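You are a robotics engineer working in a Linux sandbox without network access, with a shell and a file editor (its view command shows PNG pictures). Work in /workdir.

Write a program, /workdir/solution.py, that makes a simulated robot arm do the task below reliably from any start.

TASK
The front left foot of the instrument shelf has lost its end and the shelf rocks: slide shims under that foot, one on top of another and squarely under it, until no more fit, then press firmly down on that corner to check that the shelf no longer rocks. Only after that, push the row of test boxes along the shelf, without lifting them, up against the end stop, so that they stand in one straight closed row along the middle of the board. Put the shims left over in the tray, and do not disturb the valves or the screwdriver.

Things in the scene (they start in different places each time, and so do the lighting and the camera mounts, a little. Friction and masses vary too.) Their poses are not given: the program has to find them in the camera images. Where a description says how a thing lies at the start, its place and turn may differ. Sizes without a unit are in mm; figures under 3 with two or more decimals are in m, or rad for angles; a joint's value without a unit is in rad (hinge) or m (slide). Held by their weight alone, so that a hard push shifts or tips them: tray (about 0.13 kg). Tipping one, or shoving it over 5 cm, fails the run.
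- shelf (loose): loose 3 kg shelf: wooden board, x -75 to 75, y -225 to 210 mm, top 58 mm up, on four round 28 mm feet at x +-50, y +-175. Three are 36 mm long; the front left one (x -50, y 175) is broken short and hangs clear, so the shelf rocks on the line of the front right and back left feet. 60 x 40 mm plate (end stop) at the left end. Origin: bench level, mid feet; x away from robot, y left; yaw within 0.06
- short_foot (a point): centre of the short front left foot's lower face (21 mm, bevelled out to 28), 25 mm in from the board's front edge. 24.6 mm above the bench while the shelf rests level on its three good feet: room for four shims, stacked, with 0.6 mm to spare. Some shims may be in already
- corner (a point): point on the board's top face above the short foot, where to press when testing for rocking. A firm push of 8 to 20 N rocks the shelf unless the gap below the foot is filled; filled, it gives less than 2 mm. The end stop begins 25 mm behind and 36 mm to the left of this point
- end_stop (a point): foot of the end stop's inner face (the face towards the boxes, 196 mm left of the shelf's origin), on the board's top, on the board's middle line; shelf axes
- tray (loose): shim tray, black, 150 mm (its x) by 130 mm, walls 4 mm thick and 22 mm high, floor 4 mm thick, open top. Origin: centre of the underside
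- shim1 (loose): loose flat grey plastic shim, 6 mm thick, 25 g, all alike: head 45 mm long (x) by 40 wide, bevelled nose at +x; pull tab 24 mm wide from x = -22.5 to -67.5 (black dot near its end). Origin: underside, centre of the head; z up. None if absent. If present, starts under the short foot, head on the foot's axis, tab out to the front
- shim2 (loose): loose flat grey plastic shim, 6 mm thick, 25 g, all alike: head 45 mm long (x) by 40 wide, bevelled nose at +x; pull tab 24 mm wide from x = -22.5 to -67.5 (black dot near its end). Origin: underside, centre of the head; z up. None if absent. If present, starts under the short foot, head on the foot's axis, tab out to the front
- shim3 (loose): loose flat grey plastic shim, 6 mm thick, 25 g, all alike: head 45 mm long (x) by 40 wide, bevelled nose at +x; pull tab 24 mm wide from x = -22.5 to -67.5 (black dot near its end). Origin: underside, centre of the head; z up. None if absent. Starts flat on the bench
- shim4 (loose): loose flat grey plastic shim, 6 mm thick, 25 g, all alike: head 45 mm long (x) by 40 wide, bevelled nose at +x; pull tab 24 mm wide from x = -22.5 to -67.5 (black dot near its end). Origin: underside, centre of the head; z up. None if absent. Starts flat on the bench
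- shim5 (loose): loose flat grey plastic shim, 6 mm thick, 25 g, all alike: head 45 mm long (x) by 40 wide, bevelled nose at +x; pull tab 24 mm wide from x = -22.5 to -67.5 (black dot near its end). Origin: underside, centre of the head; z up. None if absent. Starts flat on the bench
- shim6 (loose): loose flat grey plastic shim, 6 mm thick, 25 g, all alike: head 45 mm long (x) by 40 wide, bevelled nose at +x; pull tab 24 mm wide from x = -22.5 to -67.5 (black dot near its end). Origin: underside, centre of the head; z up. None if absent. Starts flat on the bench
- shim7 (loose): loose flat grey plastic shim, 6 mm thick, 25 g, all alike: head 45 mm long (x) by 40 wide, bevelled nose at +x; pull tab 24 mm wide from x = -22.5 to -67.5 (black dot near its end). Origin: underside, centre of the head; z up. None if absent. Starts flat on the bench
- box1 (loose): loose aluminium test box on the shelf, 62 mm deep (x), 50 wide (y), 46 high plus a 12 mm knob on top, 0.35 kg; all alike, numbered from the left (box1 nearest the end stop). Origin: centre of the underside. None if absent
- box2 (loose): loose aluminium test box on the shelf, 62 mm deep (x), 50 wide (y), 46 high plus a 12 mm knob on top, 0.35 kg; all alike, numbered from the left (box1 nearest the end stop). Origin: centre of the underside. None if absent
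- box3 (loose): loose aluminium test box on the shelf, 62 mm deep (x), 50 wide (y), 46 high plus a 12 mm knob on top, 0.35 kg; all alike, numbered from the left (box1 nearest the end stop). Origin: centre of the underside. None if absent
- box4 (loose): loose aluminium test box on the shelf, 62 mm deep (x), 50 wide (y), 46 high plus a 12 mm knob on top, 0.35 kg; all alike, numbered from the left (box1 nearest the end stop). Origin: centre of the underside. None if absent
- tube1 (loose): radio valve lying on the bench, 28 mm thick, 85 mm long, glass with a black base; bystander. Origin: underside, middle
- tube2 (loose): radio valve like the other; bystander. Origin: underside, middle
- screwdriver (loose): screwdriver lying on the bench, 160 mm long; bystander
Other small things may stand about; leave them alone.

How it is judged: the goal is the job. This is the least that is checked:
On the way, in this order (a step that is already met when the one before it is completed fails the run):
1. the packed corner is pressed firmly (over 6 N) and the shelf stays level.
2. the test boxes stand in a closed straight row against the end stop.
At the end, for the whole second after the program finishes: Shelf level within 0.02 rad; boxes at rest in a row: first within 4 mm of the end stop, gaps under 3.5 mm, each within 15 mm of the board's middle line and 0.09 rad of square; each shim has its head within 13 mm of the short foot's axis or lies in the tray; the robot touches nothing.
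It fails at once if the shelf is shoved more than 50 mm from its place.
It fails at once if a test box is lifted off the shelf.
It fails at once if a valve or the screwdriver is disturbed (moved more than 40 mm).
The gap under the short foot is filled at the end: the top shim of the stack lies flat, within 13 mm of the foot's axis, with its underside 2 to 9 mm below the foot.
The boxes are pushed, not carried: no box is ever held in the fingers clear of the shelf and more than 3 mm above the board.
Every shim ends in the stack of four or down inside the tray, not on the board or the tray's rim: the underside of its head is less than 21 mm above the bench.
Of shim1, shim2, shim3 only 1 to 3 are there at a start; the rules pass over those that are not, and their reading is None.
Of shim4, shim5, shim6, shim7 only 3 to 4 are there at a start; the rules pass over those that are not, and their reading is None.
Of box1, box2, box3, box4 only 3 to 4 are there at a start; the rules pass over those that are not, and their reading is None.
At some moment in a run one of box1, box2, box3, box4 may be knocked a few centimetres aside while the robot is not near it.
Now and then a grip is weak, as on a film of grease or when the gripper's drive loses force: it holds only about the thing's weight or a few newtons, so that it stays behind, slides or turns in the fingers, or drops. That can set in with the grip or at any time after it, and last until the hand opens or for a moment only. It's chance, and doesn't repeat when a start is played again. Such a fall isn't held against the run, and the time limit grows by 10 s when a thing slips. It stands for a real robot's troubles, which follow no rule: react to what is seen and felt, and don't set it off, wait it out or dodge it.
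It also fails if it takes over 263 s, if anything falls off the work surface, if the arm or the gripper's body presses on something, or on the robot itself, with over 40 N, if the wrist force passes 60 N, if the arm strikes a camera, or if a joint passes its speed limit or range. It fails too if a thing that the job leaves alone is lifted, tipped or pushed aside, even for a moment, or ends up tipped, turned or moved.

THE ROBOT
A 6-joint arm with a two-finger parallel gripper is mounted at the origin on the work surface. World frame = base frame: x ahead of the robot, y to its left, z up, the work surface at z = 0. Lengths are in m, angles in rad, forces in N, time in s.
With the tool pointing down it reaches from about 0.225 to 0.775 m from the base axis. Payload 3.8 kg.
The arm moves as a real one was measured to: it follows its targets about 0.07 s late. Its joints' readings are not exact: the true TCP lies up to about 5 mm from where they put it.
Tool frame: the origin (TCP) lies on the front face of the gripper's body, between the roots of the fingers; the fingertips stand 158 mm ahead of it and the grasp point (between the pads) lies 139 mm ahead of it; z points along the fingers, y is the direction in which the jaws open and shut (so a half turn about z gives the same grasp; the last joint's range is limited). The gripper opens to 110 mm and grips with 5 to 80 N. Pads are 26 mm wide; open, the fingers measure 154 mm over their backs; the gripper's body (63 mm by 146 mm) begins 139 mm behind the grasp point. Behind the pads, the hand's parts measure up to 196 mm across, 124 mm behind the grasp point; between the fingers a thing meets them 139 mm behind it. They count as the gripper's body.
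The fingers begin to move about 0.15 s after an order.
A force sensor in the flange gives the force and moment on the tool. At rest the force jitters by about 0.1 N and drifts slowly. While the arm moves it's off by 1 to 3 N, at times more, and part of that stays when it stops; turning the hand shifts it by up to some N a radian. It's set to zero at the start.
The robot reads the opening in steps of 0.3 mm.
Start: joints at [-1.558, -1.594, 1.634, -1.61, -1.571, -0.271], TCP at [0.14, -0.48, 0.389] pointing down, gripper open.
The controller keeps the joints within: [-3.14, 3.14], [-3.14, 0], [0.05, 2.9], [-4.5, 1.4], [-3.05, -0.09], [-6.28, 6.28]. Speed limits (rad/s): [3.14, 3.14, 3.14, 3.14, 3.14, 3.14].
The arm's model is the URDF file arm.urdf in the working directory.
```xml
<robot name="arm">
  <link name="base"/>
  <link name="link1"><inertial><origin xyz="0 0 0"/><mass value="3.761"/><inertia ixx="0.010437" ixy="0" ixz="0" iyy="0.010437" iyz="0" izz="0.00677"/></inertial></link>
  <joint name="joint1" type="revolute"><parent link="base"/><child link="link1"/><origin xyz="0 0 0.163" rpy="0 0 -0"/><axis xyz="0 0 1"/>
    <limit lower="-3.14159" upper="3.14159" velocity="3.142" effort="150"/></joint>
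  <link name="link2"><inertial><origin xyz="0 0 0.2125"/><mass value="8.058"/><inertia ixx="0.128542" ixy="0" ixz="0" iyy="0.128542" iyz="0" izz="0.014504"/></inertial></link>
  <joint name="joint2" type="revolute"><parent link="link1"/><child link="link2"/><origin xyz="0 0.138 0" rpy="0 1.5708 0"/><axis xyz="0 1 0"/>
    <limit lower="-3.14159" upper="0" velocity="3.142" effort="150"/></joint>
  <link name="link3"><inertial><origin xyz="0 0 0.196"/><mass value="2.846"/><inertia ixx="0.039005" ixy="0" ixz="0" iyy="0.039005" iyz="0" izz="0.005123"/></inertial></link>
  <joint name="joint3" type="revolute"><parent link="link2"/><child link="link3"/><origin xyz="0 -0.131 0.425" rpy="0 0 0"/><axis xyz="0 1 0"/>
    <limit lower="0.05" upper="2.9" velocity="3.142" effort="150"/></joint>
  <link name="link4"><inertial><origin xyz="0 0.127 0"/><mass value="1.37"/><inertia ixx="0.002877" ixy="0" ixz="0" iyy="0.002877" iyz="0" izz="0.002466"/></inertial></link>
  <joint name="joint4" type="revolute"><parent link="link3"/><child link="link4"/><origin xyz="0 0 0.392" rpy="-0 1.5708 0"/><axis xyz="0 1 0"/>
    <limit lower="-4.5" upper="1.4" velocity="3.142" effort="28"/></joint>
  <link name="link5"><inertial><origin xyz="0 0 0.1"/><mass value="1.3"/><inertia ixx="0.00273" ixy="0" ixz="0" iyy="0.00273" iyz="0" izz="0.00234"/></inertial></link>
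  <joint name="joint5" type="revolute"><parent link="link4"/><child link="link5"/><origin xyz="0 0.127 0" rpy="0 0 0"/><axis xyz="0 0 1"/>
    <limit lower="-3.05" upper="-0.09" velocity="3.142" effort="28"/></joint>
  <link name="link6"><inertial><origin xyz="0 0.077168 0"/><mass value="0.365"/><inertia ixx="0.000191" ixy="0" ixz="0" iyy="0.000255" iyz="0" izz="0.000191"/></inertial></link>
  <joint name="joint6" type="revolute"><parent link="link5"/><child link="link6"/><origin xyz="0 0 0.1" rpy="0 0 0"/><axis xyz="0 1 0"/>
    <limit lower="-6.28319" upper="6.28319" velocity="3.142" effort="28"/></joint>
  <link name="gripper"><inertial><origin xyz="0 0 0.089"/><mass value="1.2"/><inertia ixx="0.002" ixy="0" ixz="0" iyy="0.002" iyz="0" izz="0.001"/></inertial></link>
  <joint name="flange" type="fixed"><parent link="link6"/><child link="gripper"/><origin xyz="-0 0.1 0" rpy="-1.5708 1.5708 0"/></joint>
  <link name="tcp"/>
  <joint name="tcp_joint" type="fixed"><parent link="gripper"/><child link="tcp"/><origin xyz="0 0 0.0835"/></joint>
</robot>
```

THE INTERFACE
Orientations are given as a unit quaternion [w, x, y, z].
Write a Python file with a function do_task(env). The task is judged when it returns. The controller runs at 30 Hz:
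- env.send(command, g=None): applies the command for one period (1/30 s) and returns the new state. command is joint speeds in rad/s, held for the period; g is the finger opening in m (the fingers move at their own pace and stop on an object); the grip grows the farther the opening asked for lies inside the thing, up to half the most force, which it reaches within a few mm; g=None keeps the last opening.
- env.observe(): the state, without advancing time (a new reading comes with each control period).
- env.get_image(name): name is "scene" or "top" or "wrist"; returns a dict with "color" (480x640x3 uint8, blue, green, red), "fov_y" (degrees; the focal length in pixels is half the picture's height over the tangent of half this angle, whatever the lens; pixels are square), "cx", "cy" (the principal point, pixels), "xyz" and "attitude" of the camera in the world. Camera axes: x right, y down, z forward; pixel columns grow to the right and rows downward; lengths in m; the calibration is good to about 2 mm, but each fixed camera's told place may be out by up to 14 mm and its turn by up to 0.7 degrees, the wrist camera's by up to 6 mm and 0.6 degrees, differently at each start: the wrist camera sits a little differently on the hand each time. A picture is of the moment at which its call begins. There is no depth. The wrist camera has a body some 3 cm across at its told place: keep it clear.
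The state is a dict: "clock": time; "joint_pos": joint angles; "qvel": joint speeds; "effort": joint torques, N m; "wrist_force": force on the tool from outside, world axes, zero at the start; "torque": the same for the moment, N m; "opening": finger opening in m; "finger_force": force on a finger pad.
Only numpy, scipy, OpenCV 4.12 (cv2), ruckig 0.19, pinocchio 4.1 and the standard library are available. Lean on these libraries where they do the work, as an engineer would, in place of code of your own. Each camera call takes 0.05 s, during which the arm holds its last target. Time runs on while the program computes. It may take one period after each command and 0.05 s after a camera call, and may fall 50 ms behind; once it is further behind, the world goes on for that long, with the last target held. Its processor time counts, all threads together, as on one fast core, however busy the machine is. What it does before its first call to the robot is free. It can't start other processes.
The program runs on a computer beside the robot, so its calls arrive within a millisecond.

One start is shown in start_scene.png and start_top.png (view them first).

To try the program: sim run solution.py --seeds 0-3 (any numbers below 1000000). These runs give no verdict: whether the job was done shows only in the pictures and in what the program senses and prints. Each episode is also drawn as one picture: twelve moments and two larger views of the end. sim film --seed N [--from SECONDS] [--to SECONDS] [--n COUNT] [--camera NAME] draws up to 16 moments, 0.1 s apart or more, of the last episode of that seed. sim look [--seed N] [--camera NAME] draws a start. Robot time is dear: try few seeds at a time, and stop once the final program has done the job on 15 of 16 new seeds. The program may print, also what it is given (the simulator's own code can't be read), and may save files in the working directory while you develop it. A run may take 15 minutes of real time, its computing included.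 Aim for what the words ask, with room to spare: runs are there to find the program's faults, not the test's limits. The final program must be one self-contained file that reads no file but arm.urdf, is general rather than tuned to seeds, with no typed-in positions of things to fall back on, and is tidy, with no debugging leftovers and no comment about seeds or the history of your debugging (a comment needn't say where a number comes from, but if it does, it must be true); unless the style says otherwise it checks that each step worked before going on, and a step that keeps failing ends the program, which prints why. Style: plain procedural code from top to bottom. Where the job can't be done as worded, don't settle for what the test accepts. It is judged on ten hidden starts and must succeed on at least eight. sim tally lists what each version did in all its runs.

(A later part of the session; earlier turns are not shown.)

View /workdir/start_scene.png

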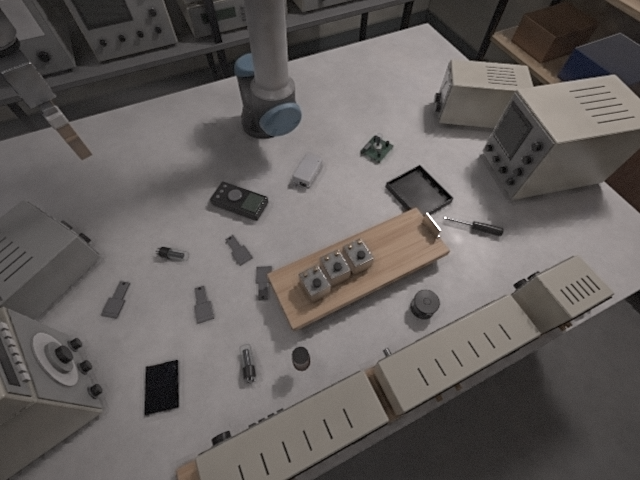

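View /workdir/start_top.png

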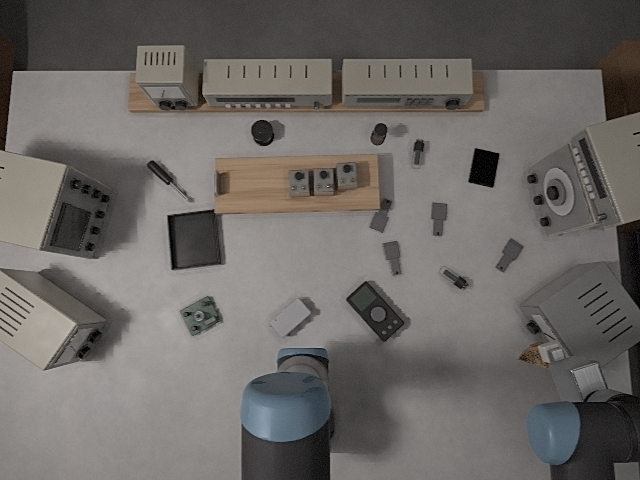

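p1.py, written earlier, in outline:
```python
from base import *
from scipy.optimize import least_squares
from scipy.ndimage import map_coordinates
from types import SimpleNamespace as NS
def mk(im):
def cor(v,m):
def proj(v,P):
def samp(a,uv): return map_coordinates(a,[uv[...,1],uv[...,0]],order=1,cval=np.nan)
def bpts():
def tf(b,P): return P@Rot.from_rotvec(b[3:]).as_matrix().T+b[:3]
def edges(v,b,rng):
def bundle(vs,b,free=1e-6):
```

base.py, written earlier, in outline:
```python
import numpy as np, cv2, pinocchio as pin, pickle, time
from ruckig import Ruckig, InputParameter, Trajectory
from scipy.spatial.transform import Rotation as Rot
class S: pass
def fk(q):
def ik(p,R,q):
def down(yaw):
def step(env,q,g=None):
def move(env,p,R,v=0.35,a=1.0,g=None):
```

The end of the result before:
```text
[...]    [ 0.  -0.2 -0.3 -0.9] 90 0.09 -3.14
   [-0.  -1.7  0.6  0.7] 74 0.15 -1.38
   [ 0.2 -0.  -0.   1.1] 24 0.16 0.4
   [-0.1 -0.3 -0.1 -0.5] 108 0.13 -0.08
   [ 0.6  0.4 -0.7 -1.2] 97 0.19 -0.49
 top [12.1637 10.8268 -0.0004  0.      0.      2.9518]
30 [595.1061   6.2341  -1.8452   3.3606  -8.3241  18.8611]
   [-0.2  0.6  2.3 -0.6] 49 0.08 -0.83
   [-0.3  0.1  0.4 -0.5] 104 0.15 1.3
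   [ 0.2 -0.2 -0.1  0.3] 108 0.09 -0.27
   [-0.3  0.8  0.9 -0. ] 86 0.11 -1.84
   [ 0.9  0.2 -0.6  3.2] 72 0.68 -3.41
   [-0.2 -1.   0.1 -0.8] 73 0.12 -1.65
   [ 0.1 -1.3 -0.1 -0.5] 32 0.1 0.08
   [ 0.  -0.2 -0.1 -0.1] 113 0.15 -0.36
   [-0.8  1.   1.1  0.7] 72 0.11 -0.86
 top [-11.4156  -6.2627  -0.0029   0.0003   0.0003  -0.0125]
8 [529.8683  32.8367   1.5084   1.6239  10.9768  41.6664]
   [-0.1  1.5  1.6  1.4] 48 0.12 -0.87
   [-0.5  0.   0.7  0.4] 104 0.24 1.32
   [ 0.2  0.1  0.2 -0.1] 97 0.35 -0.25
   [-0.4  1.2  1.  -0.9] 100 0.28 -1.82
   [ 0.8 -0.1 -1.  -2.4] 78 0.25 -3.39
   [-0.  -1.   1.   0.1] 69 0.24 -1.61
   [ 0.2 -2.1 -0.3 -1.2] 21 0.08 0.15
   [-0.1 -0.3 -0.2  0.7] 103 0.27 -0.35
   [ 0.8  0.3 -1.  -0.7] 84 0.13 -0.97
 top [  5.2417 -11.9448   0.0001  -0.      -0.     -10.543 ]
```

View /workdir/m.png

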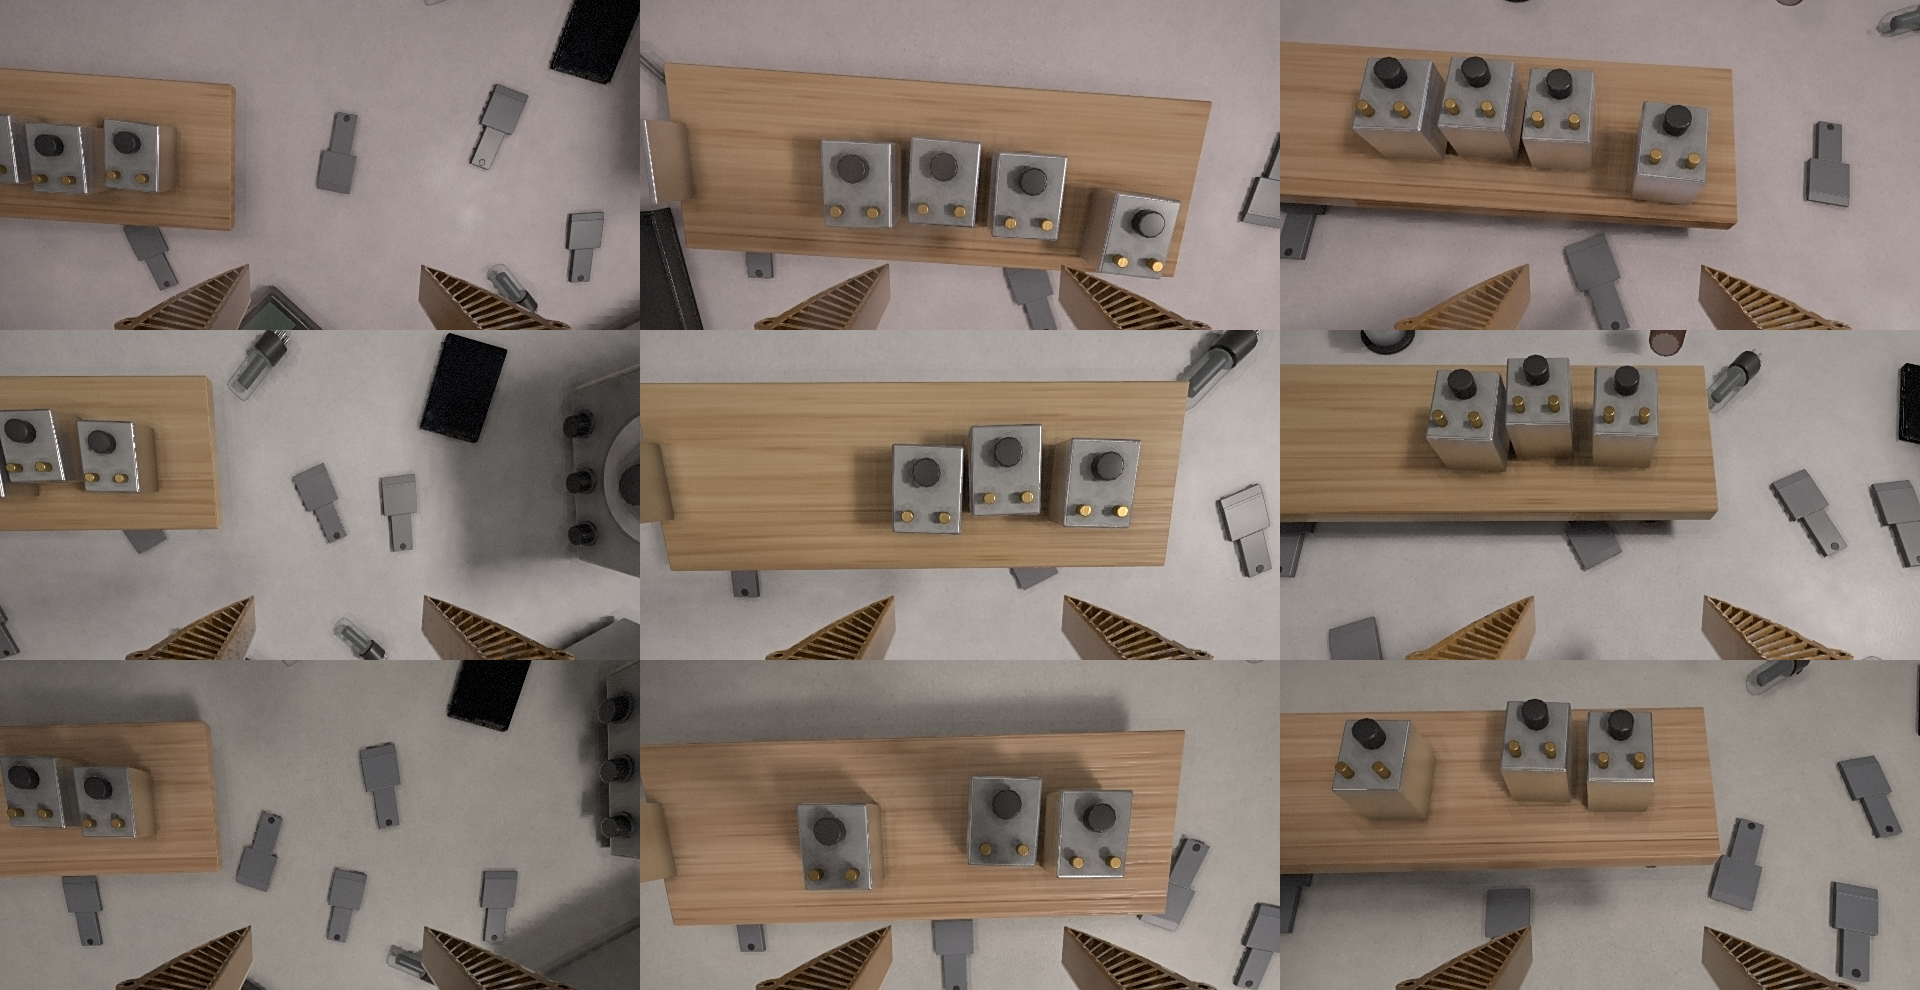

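```bash
cd /workdir; cat > p3.py <<'EOF'
from p1 import *
def ortho(v,c,z,half,res):
    g=np.arange(-half,half,res); X,Y=np.meshgrid(-g,-g,indexing='ij'); uv=proj(v,np.dstack([c[0]+X,c[1]+Y,z+0*X])).astype(np.float32)
    o=cv2.remap(v.img,uv[...,0],uv[...,1],cv2.INTER_CUBIC); o=cv2.convertScaleAbs(o,alpha=1.4)
    for k in range(0,len(g),int(round(.01/res))): o[k,:8]=o[:8,k]=(0,0,255)
    return o
def back(v,uv,z):
    d=v.R@np.r_[(np.array(uv)-v.c)/v.f,1]; return v.t+d*(z-v.t[2])/d[2]
s=14;X,Y,a=B0[s]
r=pickle.load(open(f'data/s{s}.pkl','rb')); vs=[mk(i) for i in r]
x,res,E=bundle([vs[i] for i in range(2,11)],np.array([X,Y,0,0,0,a])); vs=[cor(v,x[6:]) for v in vs]
c=back(vs[9],(313,152),.104+x[2])
o=[ortho(vs[11],back(vs[11],(407,190),.005),.005,.06,.0002),ortho(vs[9],c,.104+x[2],.06,.0002),ortho(vs[9],c,.116+x[2],.06,.0002)]
o2=[ortho(vs[10],c,.104+x[2],.06,.0002),ortho(vs[10],c,.116+x[2],.06,.0002),ortho(vs[8],back(vs[8],(352,195),.01),.01,.06,.0002)]
cv2.imwrite('m.png',np.vstack([np.hstack(o),np.hstack(o2)]))
# finger geometry
p,R=fk(vs[9].q); v=vs[9]
for uv in [(255,267),(255,298),(427,267),(427,298),(178,381),(550,381),(190,455),(535,455),(132,325),(572,327),(40,380),(620,372)]:
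    d=R.T@v.R@np.r_[(np.array(uv)-v.c)/v.f,1]; t=R.T@(v.t-p)
    print(uv,'on pad plane',(t+d*(np.sign(d[1])*.055-t[1])/d[1])*1000,'on x=-13',(t+d*(-.013-t[0])/d[0])*1000)
EOF
python3 p3.py
```

View /workdir/m.png

```text
(255, 267) on pad plane [-12.7236  55.      -6.0205] on x=-13 [-13.      54.8452  -6.8764]
(255, 298) on pad plane [ 6.7599 55.     -9.5838] on x=-13 [-13.      46.344  -56.6683]
(427, 267) on pad plane [-12.7269 -55.      -2.2525] on x=-13 [-13.     -54.7239  -3.113 ]
(427, 298) on pad plane [  6.3686 -55.      -7.7679] on x=-13 [-13.     -39.617  -54.5174]
(178, 381) on pad plane [ -19.4541   55.     -132.9017] on x=-13 [ -13.       58.9981 -123.727 ]
(550, 381) on pad plane [ -16.9363  -55.     -127.9205] on x=-13 [ -13.      -59.2333 -122.2411]
(190, 455) on pad plane [   9.5069   55.     -129.323 ] on x=-13 [ -13.       45.4342 -152.1473]
(535, 455) on pad plane [  10.4719  -55.     -127.5443] on x=-13 [ -13.      -37.1785 -151.5487]
(132, 325) on pad plane [ -46.8761   55.     -152.7004] on x=-13 [-13.      92.0225 -86.4346]
(572, 327) on pad plane [ -37.039   -55.     -132.2828] on x=-13 [-13.     -92.2198 -84.6416]
(40, 380) on pad plane [ -51.0089   55.     -177.7715] on x=-13 [ -13.      101.9464 -123.7578]
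(620, 372) on pad plane [ -34.3116  -55.     -149.3413] on x=-13 [ -13.      -86.1393 -116.9873]
```

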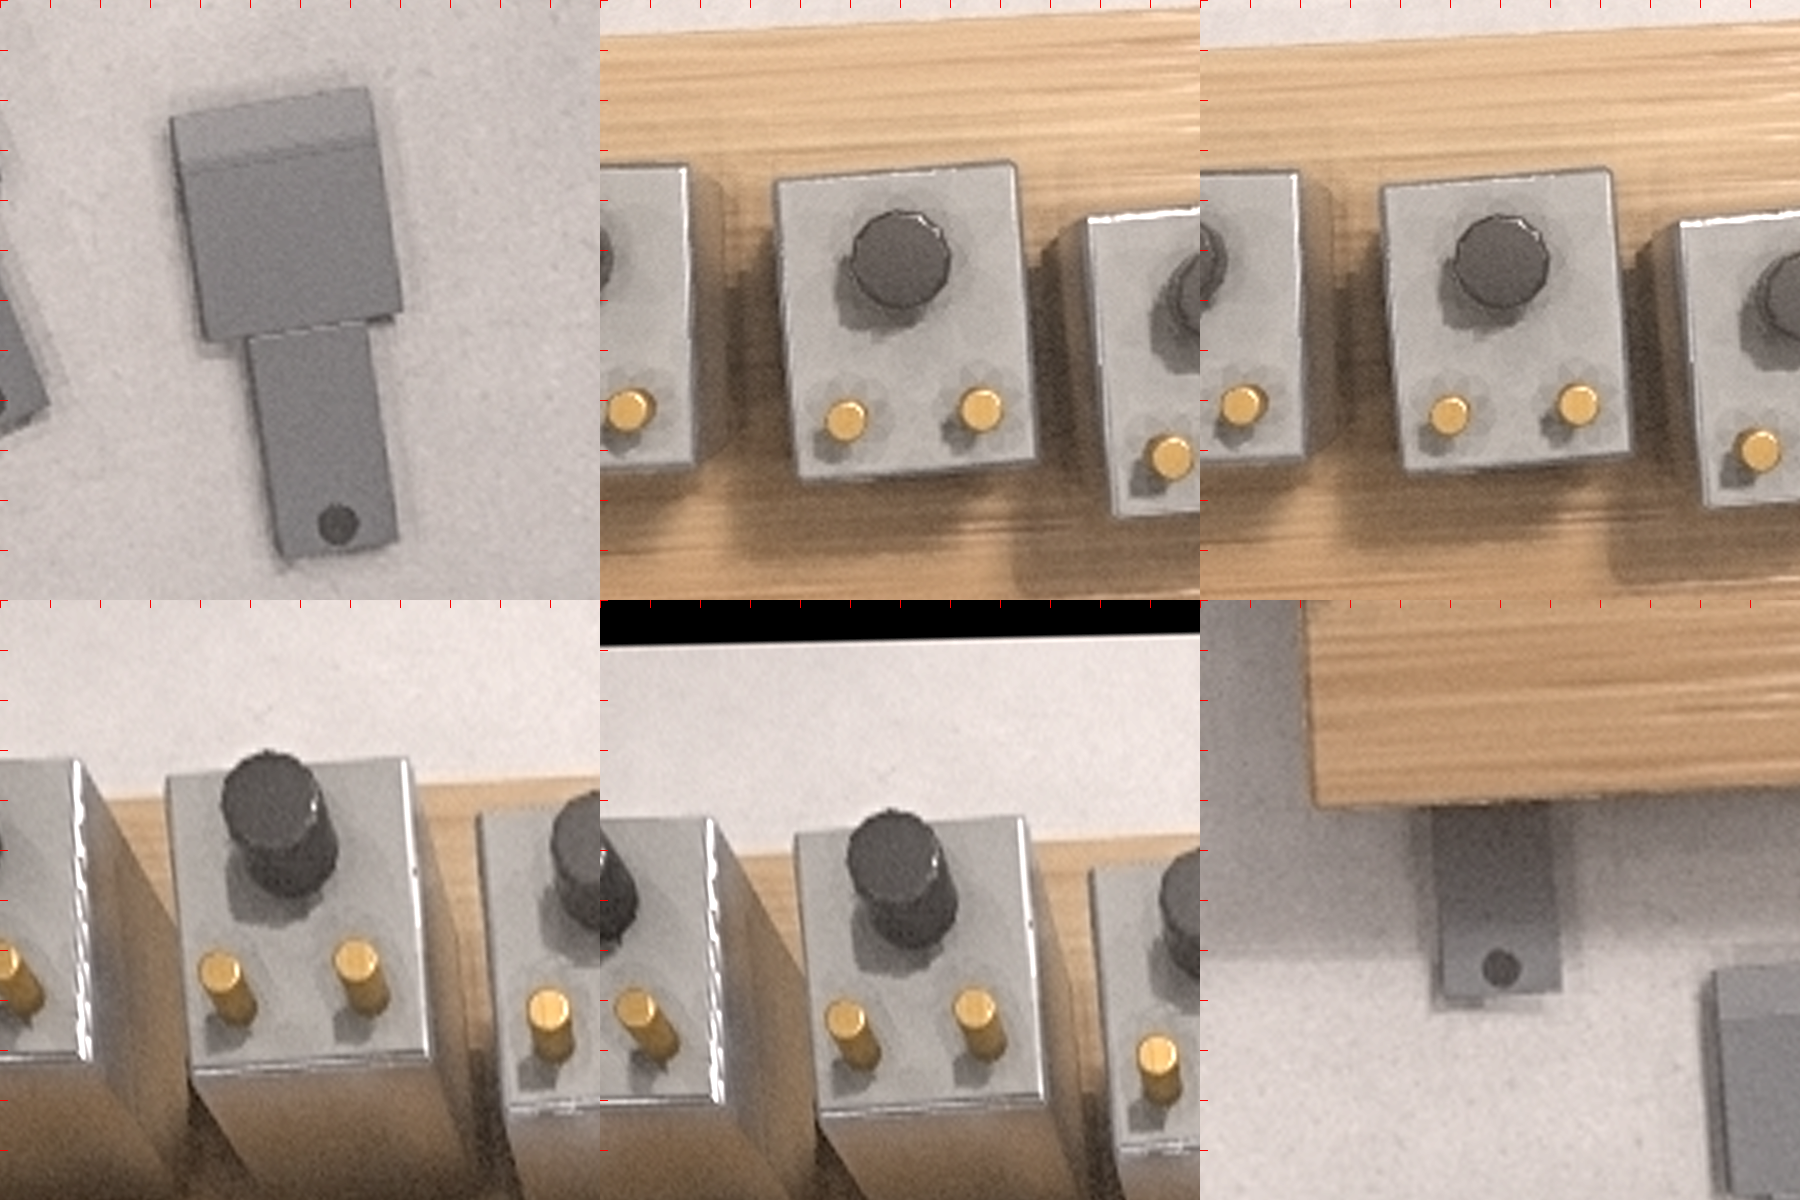

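```bash
cd /workdir; cat > a_head.py <<'EOF'
"""Pack the shelf's short foot with shims, test it, tidy the spare shims and close up the boxes.

A hand pose is (x, y, z, heading): the point midway between the fingertips, with the fingers
pointing down, and the direction in which the wrist camera stands off from them.
A thing's pose is (x, y, z, yaw) of its origin. Units: m, rad, N, s.
"""
from types import SimpleNamespace

import cv2
import numpy as np
import pinocchio as pin
from ruckig import InputParameter, Ruckig, Trajectory
from scipy.ndimage import map_coordinates, maximum_filter
from scipy.optimize import least_squares, minimize
from scipy.spatial.transform import Rotation

cv2.setNumThreads(1)

# The robot.
DT = 1 / 30
MODEL = pin.buildModelFromUrdf("arm.urdf")
DATA = MODEL.createData()
TCP = MODEL.getFrameId("tcp")
FINGER_LENGTH = 0.158
FINGER_HALF_WIDTH = 0.013
JOINT_SPEED = 2.4
WIDE_OPEN = 0.11

# The shelf, in its own frame.
BOARD_LOW = np.array([-0.075, -0.225, 0.036])
BOARD_HIGH = np.array([0.075, 0.210, 0.058])
BOARD_TOP = BOARD_HIGH[2]
FOOT = np.array([-0.050, 0.175, 0.0])
FOOT_GAP = 0.0246
CORNER = np.array([-0.055, 0.160, BOARD_TOP])
END_STOP_Y = 0.196

# The loose things.
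SHIM_THICKNESS = 0.006
TAB_WIDTH = 0.024
SHIM_CORNERS = np.array([(22.5, -20), (22.5, 20), (-22.5, 20), (-22.5, 12), (-67.5, 12),
                         (-67.5, -12), (-22.5, -12), (-22.5, -20)]) / 1000
BOX_DEPTH, BOX_WIDTH = 0.062, 0.050
TRAY_FLOOR = 0.004

arm = SimpleNamespace(env=None, state=None, q=None, pose=None, grip=WIDE_OPEN)
cell = SimpleNamespace(shelf=None, mounts={"wrist": np.zeros(6), "top": np.zeros(6)})


class Failed(Exception):
    """A step that could not be done; the message says why."""


def say(text):
    print(f"[{arm.state['clock']:5.1f} s] {text}")


# ---------------------------------------------------------------- geometry

def turn(yaw):
    c, s = np.cos(yaw), np.sin(yaw)
    return np.array([[c, -s, 0], [s, c, 0], [0, 0, 1]])


def wrap(angle):
    return (angle + np.pi) % (2 * np.pi) - np.pi


def to_world(frame, points):
    return np.asarray(points, float) @ turn(frame[3]).T + frame[:3]


def to_local(frame, points):
    return (np.asarray(points, float) - frame[:3]) @ turn(frame[3])


def offset(frame, x=0.0, y=0.0, z=0.0, yaw=0.0):
    """The world pose of a pose given in `frame`."""
    return np.r_[to_world(frame, [x, y, z]), frame[3] + yaw]


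def relative(frame, pose):
    """A world pose expressed in `frame`."""
    return np.r_[to_local(frame, pose[:3]), wrap(pose[3] - frame[3])]


def distance(a, b):
    return np.hypot(a[0] - b[0], a[1] - b[1])


def polygon_edges(corners, z, spacing):
    """Points along an anticlockwise polygon, as rows of (x, y, z, outward normal)."""
    rows = []
    for a, b in zip(corners, np.roll(corners, -1, axis=0)):
        length = np.linalg.norm(b - a)
        count = max(2, round(length / spacing))
        normal = np.array([b[1] - a[1], a[0] - b[0], 0]) / length
        rows += [np.r_[a + (b - a) * (k + 0.5) / count, z, normal] for k in range(count)]
    return np.array(rows)


def rectangle(low, high):
    return np.array([(high[0], low[1]), (high[0], high[1]), (low[0], high[1]), (low[0], low[1])])


def circle_edges(x, y, z, radius, count):
    a = np.arange(count) * 2 * np.pi / count
    return np.c_[x + radius * np.cos(a), y + radius * np.sin(a), z + 0 * a, np.cos(a), np.sin(a), 0 * a]


def outline(height, edges, plain):
    """What a thing looks like from above: its edges, and spots on its top face that have none."""
    edges = np.vstack(edges)
    return SimpleNamespace(height=height, points=edges[:, :3], normals=edges[:, 3:],
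                           plain=np.array([(x, y, height) for x, y in plain]))


SHIM = outline(SHIM_THICKNESS,
               [polygon_edges(SHIM_CORNERS, SHIM_THICKNESS, 0.006),
                circle_edges(-0.0625, 0, SHIM_THICKNESS, 0.004, 8)],
               [(x, y) for x in (-0.012, 0.003) for y in (-0.01, 0, 0.01)]
               + [(-0.032, 0), (-0.04, 0), (-0.048, 0)])
BOX = outline(0.046,
              [polygon_edges(rectangle((-0.0305, -0.0245), (0.0305, 0.0245)), 0.046, 0.006),
               circle_edges(0.012, 0, 0.058, 0.0095, 12),
               circle_edges(-0.019, 0.013, 0.056, 0.004, 6),
               circle_edges(-0.019, -0.013, 0.056, 0.004, 6)],
              [(-0.019, 0), (0.0, 0.018), (0.0, -0.018), (0.023, 0.018), (0.023, -0.018)])
TRAY = outline(0.022,
               [polygon_edges(rectangle((-0.075, -0.065), (0.075, 0.065)), 0.022, 0.012)],
               [(x, y) for x in (-0.04, 0, 0.04) for y in (-0.03, 0.03)])
BOARD_EDGES = polygon_edges(rectangle(BOARD_LOW, BOARD_HIGH), BOARD_TOP, 0.008)
BOARD_EDGES = BOARD_EDGES[(BOARD_EDGES[:, 4] < 0.5) | (abs(BOARD_EDGES[:, 0]) > 0.042)]  # end stop
BOARD_CORNERS = np.array([(x, y, z) for x, y in rectangle(BOARD_LOW, BOARD_HIGH)
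                          for z in (BOARD_LOW[2], BOARD_TOP)])


EOF
cat > b_vision.py <<'EOF'
# ---------------------------------------------------------------- vision

def make_view(name, picture, hand, opening):
    """A picture with its camera model, its edge images and a mask of what hides the scene."""
    colour = cv2.GaussianBlur(picture["color"].astype(np.float32), (0, 0), 0.8)
    blue, green, red = cv2.split(colour)
    total = blue + green + red + 30
    brightness = np.log(total)
    view = SimpleNamespace(
        name=name, focal=240 / np.tan(np.radians(picture["fov_y"]) / 2),
        centre=np.array([picture["cx"], picture["cy"]]),
        told=(np.array(picture["xyz"]), Rotation.from_quat(np.roll(picture["attitude"], -1)).as_matrix()),
        wood=(red - blue) / total, hand=np.zeros(total.shape, np.uint8),
        du=cv2.Sobel(brightness, -1, 1, 0, scale=1 / 8), dv=cv2.Sobel(brightness, -1, 0, 1, scale=1 / 8))
    set_mount(view, cell.mounts[name])
    if name == "wrist":
        view.hand[380:] = 1
        for side in (-1, 1):
            finger = [(x, side * (opening / 2 + y), z) for x in (-0.016, 0.016)
                      for y, z in ((-0.003, -0.002), (0.006, -0.002), (-0.003, 0.14), (0.045, 0.08), (0.06, 0.14))]
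            fill_hull(view.hand, project(view, to_world(hand, finger)))
    return view


def set_mount(view, error):
    """Place the camera where it is told to be, corrected by a shift and a turn in its own axes."""
    place, axes = view.told
    view.place = place + axes @ error[:3]
    view.axes = axes @ cv2.Rodrigues(error[3:])[0]


def project(view, points):
    local = (points - view.place) @ view.axes
    return local[..., :2] / np.maximum(local[..., 2:], 0.01) * view.focal + view.centre


def back_project(view, pixels, z):
    rays = np.c_[(pixels - view.centre) / view.focal, np.ones(len(pixels))] @ view.axes.T
    return view.place + rays * (z - view.place[2]) / rays[:, 2:]


def sample(image, pixels, outside=0):
    return map_coordinates(image, [pixels[..., 1], pixels[..., 0]], order=1, cval=outside, output=np.float32)


def fill_hull(mask, pixels):
    cv2.fillConvexPoly(mask, cv2.convexHull(np.round(pixels).astype(np.int32)), 1)


def blind_spots(view, z):
    """Mask of the pixels in which something at height z cannot be seen."""
    mask = view.hand.copy()
    if z < cell.shelf[2] + BOARD_LOW[2]:
        fill_hull(mask, project(view, to_world(cell.shelf, BOARD_CORNERS)))
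    return cv2.dilate(mask, np.ones((5, 5), np.uint8))


def edge_strength(du, dv, nu, nv):
    """0 to 1: how clearly the picture has an edge across the direction (nu, nv)."""
    clear = np.maximum(abs(du * nu + dv * nv) - abs(du * nv - dv * nu), 0)
    return clear / (clear + 0.03)


def busyness(du, dv):
    size = np.hypot(du, dv)
    return size / (size + 0.03)


def search(view, thing, frame, reach, yaws, step, least):
    """Likely poses of a thing within +-reach (x, y) of `frame`, best first."""
    margin = int(np.linalg.norm(thing.points[:, :2], axis=1).max() / step) + 3
    nx, ny = (int(r / step) for r in reach)
    i, j = np.mgrid[-nx - margin:nx + margin + 1, -ny - margin:ny + margin + 1]
    pixels = project(view, to_world(frame, np.dstack([i * step, j * step, thing.height + 0 * i])))
    u, v = cv2.split(pixels.astype(np.float32))
    seen = cv2.remap(1 - blind_spots(view, frame[2]), u, v, cv2.INTER_NEAREST).astype(np.float32)
    du, dv = (cv2.remap(image, u, v, cv2.INTER_LINEAR) * seen for image in (view.du, view.dv))
    (ux, uy), (vx, vy) = np.gradient(u), np.gradient(v)
    gx = (du * ux + dv * vx) / (np.hypot(ux, vx) + 1e-6)
    gy = (du * uy + dv * vy) / (np.hypot(uy, vy) + 1e-6)
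    kernel = np.ones((2, 2), np.uint8)
    strength = [cv2.dilate(edge_strength(gx, gy, float(np.cos(a)), float(np.sin(a))), kernel)
                for a in np.arange(16) * np.pi / 16]
    busy = busyness(gx, gy)

    def shifted(image, point):
        a, b = np.round(point[:2] / step).astype(int) + margin
        return image[a:a + 2 * nx + 1, b:b + 2 * ny + 1]

    best = np.zeros((2 * nx + 1, 2 * ny + 1), np.float32)
    best_yaw = np.zeros_like(best)
    for yaw in yaws:
        total, count = np.zeros_like(best), np.full_like(best, 0.2 * len(thing.points))
        for point, normal in zip(thing.points @ turn(yaw).T, thing.normals @ turn(yaw).T):
            total += shifted(strength[round(np.arctan2(normal[1], normal[0]) * 16 / np.pi) % 16], point)
            count += shifted(seen, point)
        for point in thing.plain @ turn(yaw).T:
            total -= 2 * shifted(busy, point)
        total *= 1.2 / count
        best_yaw[total > best] = yaw
        best = np.maximum(best, total)
    peaks = np.argwhere((best == maximum_filter(best, int(0.02 / step))) & (best > least))
    peaks = sorted(peaks, key=lambda peak: -best[tuple(peak)])
    return [offset(frame, (a - nx) * step, (b - ny) * step, 0, best_yaw[a, b]) for a, b in peaks]


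def refine(view, thing, pose, free_height=False):
    """The pose nearby at which the thing's outline fits the picture best, with a score of 0 to 1."""
    blind = blind_spots(view, pose[2])
    seen, plain = (sample(blind, project(view, to_world(pose, points)), 1) == 0
                   for points in (thing.points, thing.plain))
    points = np.vstack([thing.points[seen], thing.plain[plain]])
    count = seen.sum()
    along = np.cross([0, 0, 1], thing.normals[seen])
    tangent = (project(view, to_world(pose, points[:count] + 0.001 * along))
               - project(view, to_world(pose, points[:count])))
    tu, tv = (tangent / np.linalg.norm(tangent, axis=1, keepdims=True)).T
    pixel = np.linalg.norm(view.place - pose[:3]) / view.focal
    steps = np.diag([pixel, pixel, 4 * pixel, pixel / 0.03])[[0, 1, 2, 3] if free_height else [0, 1, 3]]

    def cost(x):
        pixels = project(view, to_world(pose + x @ steps, points))
        du, dv = sample(view.du, pixels), sample(view.dv, pixels)
        total = (edge_strength(du[:count], dv[:count], -tv, tu).sum()
                 - 2 * busyness(du[count:], dv[count:]).sum())
        return -1.2 * total / (count + 0.2 * len(thing.points))

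    simplex = np.vstack([np.eye(len(steps)), np.full(len(steps), -0.7)])
    fit = minimize(cost, simplex[0], method="Nelder-Mead",
                   options={"initial_simplex": simplex, "xatol": 0.05, "fatol": 0.002})
    return SimpleNamespace(pose=pose + fit.x @ steps, score=-fit.fun, seen=seen.mean())


def find(view, thing, frame, reach, yaws, step, least, apart, most=14):
    """Fits of a thing in a region that score over `least`, best first, no two closer than `apart`."""
    fits = [refine(view, thing, pose) for pose in search(view, thing, frame, reach, yaws, step, least)[:most]]
    middle = thing.points.mean(axis=0)
    found = []
    for fit in sorted(fits, key=lambda fit: -fit.score):
        if fit.score > least and all(
                distance(to_world(fit.pose, middle), to_world(other.pose, middle)) > apart for other in found):
            found.append(fit)
    return found


def rough_shelf(view):
    """The shelf's pose from the wood-coloured patch that has the board's size."""
    size = (BOARD_HIGH - BOARD_LOW)[:2]
    for level in (0.08, 0.1, 0.06, 0.12):
        patches = cv2.findContours((view.wood > level).astype(np.uint8), cv2.RETR_EXTERNAL, cv2.CHAIN_APPROX_NONE)[0]
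        for patch in sorted(patches, key=cv2.contourArea, reverse=True)[:6]:
            points = back_project(view, patch[:, 0], BOARD_TOP)[:, :2].astype(np.float32)
            centre, sides, degrees = cv2.minAreaRect(points)
            if np.allclose(sorted(sides), size, atol=0.025):
                yaw = wrap(4 * np.radians(degrees)) / 4
                return offset(np.r_[centre, 0, yaw], y=-(BOARD_LOW[1] + BOARD_HIGH[1]) / 2)
    raise Failed("the shelf is not in the top camera's picture")


def board_edges(view, shelf, reach):
    """Points of the board's silhouette, the pixels where they are seen, and the edge normals there."""
    points, normals = BOARD_EDGES[:, :3].copy(), BOARD_EDGES[:, 3:]
    side_in_view = ((to_local(shelf, view.place) - points) * normals).sum(axis=1) > 0
    points[side_in_view, 2] = BOARD_LOW[2]
    pixels = project(view, to_world(shelf, points))
    tangent = project(view, to_world(shelf, points + 0.001 * np.cross([0, 0, 1], normals))) - pixels
    outward = tangent[:, ::-1] * [-1, 1] / np.linalg.norm(tangent, axis=1, keepdims=True)
    steps = np.arange(-reach, reach + 0.1, 0.5)
    lines = pixels[:, None] + steps[:, None] * outward[:, None]
    wood = sample(view.wood, lines)
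    fall = wood[:, :-4] - wood[:, 4:]
    peak = fall.max(axis=1, keepdims=True)
    good = (peak[:, 0] > 0.04) & (sample(view.hand, lines, 1) == 0).all(axis=1)
    weight = np.maximum(fall - peak / 2, 0) * (abs(np.arange(fall.shape[1]) - fall.argmax(axis=1)[:, None]) < 5)
    shift = weight @ steps[2:-2] / (weight.sum(axis=1) + 1e-9)
    return points[good], (pixels + shift[:, None] * outward)[good], outward[good]


def fit_board(views, shelf_spread, mount_spread, reaches):
    """Fit the shelf's pose and the views' camera mount to the board's outline.

    The spreads say how far each may plausibly lie from what is known so far."""
    name = views[0].name
    known = np.r_[cell.shelf, cell.mounts[name]]
    spread = np.r_[shelf_spread, mount_spread]

    def apply(x):
        values = known + x * spread
        for view in views:
            set_mount(view, values[4:])
        return values[:4]

    def misfit(x):
        shelf = apply(x)
        return np.concatenate([((project(view, to_world(shelf, points)) - pixels) * normals).sum(axis=1)
                               for view, (points, pixels, normals) in zip(views, edges)] + [x])

    x = np.zeros(len(known))
    for reach in reaches:
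        shelf = apply(x)
        edges = [board_edges(view, shelf, reach) for view in views]
        fit = least_squares(misfit, x, loss="soft_l1", f_scale=0.7, max_nfev=15)
        x = fit.x
    if len(fit.fun) < 30 or np.median(abs(fit.fun)) > 1.2:
        raise Failed(f"the board's outline does not fit the {name} camera's pictures")
    cell.shelf = apply(x)
    cell.mounts[name] = (known + x * spread)[4:]


def find_boxes(view):
    """The boxes' poses in the shelf's frame, from left to right."""
    fits = find(view, BOX, offset(cell.shelf, z=BOARD_TOP), (0.065, 0.215), np.arange(-0.72, 0.73, 0.08),
                0.0015, 0.3, 0.045, most=8)
    return sorted((relative(cell.shelf, fit.pose) for fit in fits[:4]), key=lambda box: -box[1])


EOF
cat > t1.py <<'EOF'
import pickle,time,sys
exec(open('a_head.py').read()+open('b_vision.py').read())
from base import fk
np.set_printoptions(precision=4,suppress=True,linewidth=160)
def mv(i):
    p,R=fk(i['q']); v=make_view(i['name'],i,np.r_[p,np.arctan2(-R[1,0],-R[0,0])],i['open']); v.img=i['color'].copy(); return v
def draw(v,th,fits):
    for f in fits:
        for p in project(v,to_world(f.pose,th.points)): cv2.circle(v.img,tuple(np.round(p*16).astype(int)),8,(0,255,0),-1,cv2.LINE_AA,4)
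        cv2.putText(v.img,'%.2f'%f.score,tuple(project(v,f.pose[:3]).astype(int)+[12,0]),0,.45,(0,0,255),1)
ALL=np.arange(60)*np.pi/30
if __name__=='__main__':
  out=[]
  for s in (23,19,30,8,14):
    r=pickle.load(open(f'data/s{s}.pkl','rb')); cell.mounts={"wrist": np.zeros(6), "top": np.zeros(6)}
    top=mv(r[0]); cell.shelf=rough_shelf(top); t=time.time()
    fit_board([mv(r[i]) for i in (2,3,4,5,8)],[.1,.1,.003,.1],[.004]*3+[.01]*3,(30,10,4))
    fit_board([top],[1e-6]*4,[.01]*3+[.008]*3,(14,6,3))
    print(s,cell.shelf,cell.mounts,time.time()-t); t=time.time()
    f=find(top,SHIM,np.r_[.48,-.05,cell.shelf[2],0],(.24,.6),ALL,.0025,.22,.035,20); print(time.time()-t,[round(x.score,2) for x in f]); draw(top,SHIM,f); t=time.time()
    f=find(top,TRAY,np.r_[.48,.3,cell.shelf[2],0],(.25,.3),ALL[:30],.003,.2,.035,4); print(time.time()-t,[round(x.score,2) for x in f]); draw(top,TRAY,f)
    w=mv(r[2]); t=time.time()
    f=find(w,SHIM,np.r_[.48,-.3,cell.shelf[2],0],(.24,.3),ALL,.002,.22,.035,20); print(time.time()-t,[round(x.score,2) for x in f]); draw(w,SHIM,f); w.img[w.hand>0]//=2
    b=mv(r[9]); t=time.time()
    f=find(b, BOX, offset(cell.shelf, z=BOARD_TOP), (0.065, 0.215), np.arange(-0.72, 0.73, 0.08),0.0015, 0.2, 0.045, most=8); print(time.time()-t,[round(x.score,2) for x in f]); draw(b,BOX,f)
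    for i in (4,9): print(np.array(find_boxes(mv(r[i]))).T)
    out.append(np.hstack([top.img[60:400],w.img[40:380],b.img[:340]]))
  cv2.imwrite('m.png',np.vstack(out))
EOF
OMP_NUM_THREADS=1 python3 t1.py
```

View /workdir/m.png

```text
23 [ 0.537   0.0592  0.0009 -0.0388] {'wrist': array([-0.0046,  0.001 ,  0.0021,  0.0065,  0.0069, -0.014 ]), 'top': array([-0.    ,  0.0005, -0.    , -0.0004, -0.0001, -0.0193])} 0.09678173065185547
0.28863954544067383 [np.float64(0.66), np.float64(0.61), np.float64(0.42), np.float64(0.38), np.float64(0.38), np.float64(0.36), np.float64(0.35), np.float64(0.24)]
0.06417584419250488 [np.float64(0.82), np.float64(0.5), np.float64(0.49)]
0.25063562393188477 [np.float64(0.68), np.float64(0.64), np.float64(0.51), np.float64(0.47), np.float64(0.44), np.float64(0.43), np.float64(0.42), np.float64(0.38), np.float64(0.33)]
0.06099414825439453 [np.float64(0.68), np.float64(0.61), np.float64(0.61)]
[[-0.0049  0.0039  0.0065]
 [-0.0191 -0.0835 -0.1406]
 [ 0.058   0.058   0.058 ]
 [ 0.0177  0.0226 -0.0161]]
[[-0.0043  0.0035  0.0065]
 [-0.0188 -0.0828 -0.1403]
 [ 0.058   0.058   0.058 ]
 [ 0.0104 -0.0191 -0.0207]]
19 [ 0.5382  0.1322 -0.0014 -0.0453] {'wrist': array([-0.0016,  0.001 , -0.0025, -0.0035,  0.0114, -0.0172]), 'top': array([-0.0003,  0.0065, -0.002 , -0.0045, -0.0002,  0.0033])} 0.08676648139953613
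0.28049659729003906 [np.float64(0.71), np.float64(0.7), np.float64(0.64), np.float64(0.59), np.float64(0.47), np.float64(0.41), np.float64(0.41), np.float64(0.39)]
0.06722331047058105 [np.float64(0.81), np.float64(0.34), np.float64(0.23)]
0.24950742721557617 [np.float64(0.73), np.float64(0.66), np.float64(0.65), np.float64(0.47), np.float64(0.41), np.float64(0.39), np.float64(0.39), np.float64(0.35), np.float64(0.34), np.float64(0.27)]
0.06047797203063965 [np.float64(0.66), np.float64(0.66), np.float64(0.62), np.float64(0.58), np.float64(0.45), np.float64(0.4)]
[[-0.0062 -0.     -0.0061  0.0009]
 [ 0.0467 -0.0153 -0.0777 -0.1461]
 [ 0.058   0.058   0.058   0.058 ]
 [ 0.0318 -0.0035  0.0092 -0.0561]]
[[-0.0062 -0.0006 -0.0067 -0.0303]
 [ 0.0471 -0.0146 -0.0773 -0.1626]
 [ 0.058   0.058   0.058   0.058 ]
 [ 0.0258 -0.0006  0.0129 -0.0448]]
30 [ 0.5948  0.0061 -0.0016  0.0183] {'wrist': array([-0.0044, -0.0009, -0.0057, -0.0059,  0.0135, -0.0088]), 'top': array([-0.005 , -0.0043, -0.0115,  0.0048, -0.0029,  0.0022])} 0.08500814437866211
0.28435587882995605 [np.float64(0.69), np.float64(0.64), np.float64(0.57), np.float64(0.56), np.float64(0.43), np.float64(0.4), np.float64(0.26)]
0.05858206748962402 []
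0.24078702926635742 [np.float64(0.72), np.float64(0.67), np.float64(0.49), np.float64(0.4), np.float64(0.4), np.float64(0.37), np.float64(0.29), np.float64(0.28)]
0.057724714279174805 [np.float64(0.71), np.float64(0.68), np.float64(0.67)]
[[-0.0065  0.005  -0.0032]
 [-0.0206 -0.0769 -0.1452]
 [ 0.058   0.058   0.058 ]
 [-0.0453  0.0264 -0.0225]]
[[-0.0066  0.0062 -0.003 ]
 [-0.0205 -0.077  -0.145 ]
 [ 0.058   0.058   0.058 ]
 [-0.0463  0.0268 -0.0325]]
Traceback (most recent call last):
  File "/workdir/t1.py", line 18, in <module>
    fit_board([top],[1e-6]*4,[.01]*3+[.008]*3,(14,6,3))
    ~~~~~~~~~^^^^^^^^^^^^^^^^^^^^^^^^^^^^^^^^^^^^^^^^^^
  File "<string>", line 342, in fit_board
Failed: the board's outline does not fit the top camera's pictures
```

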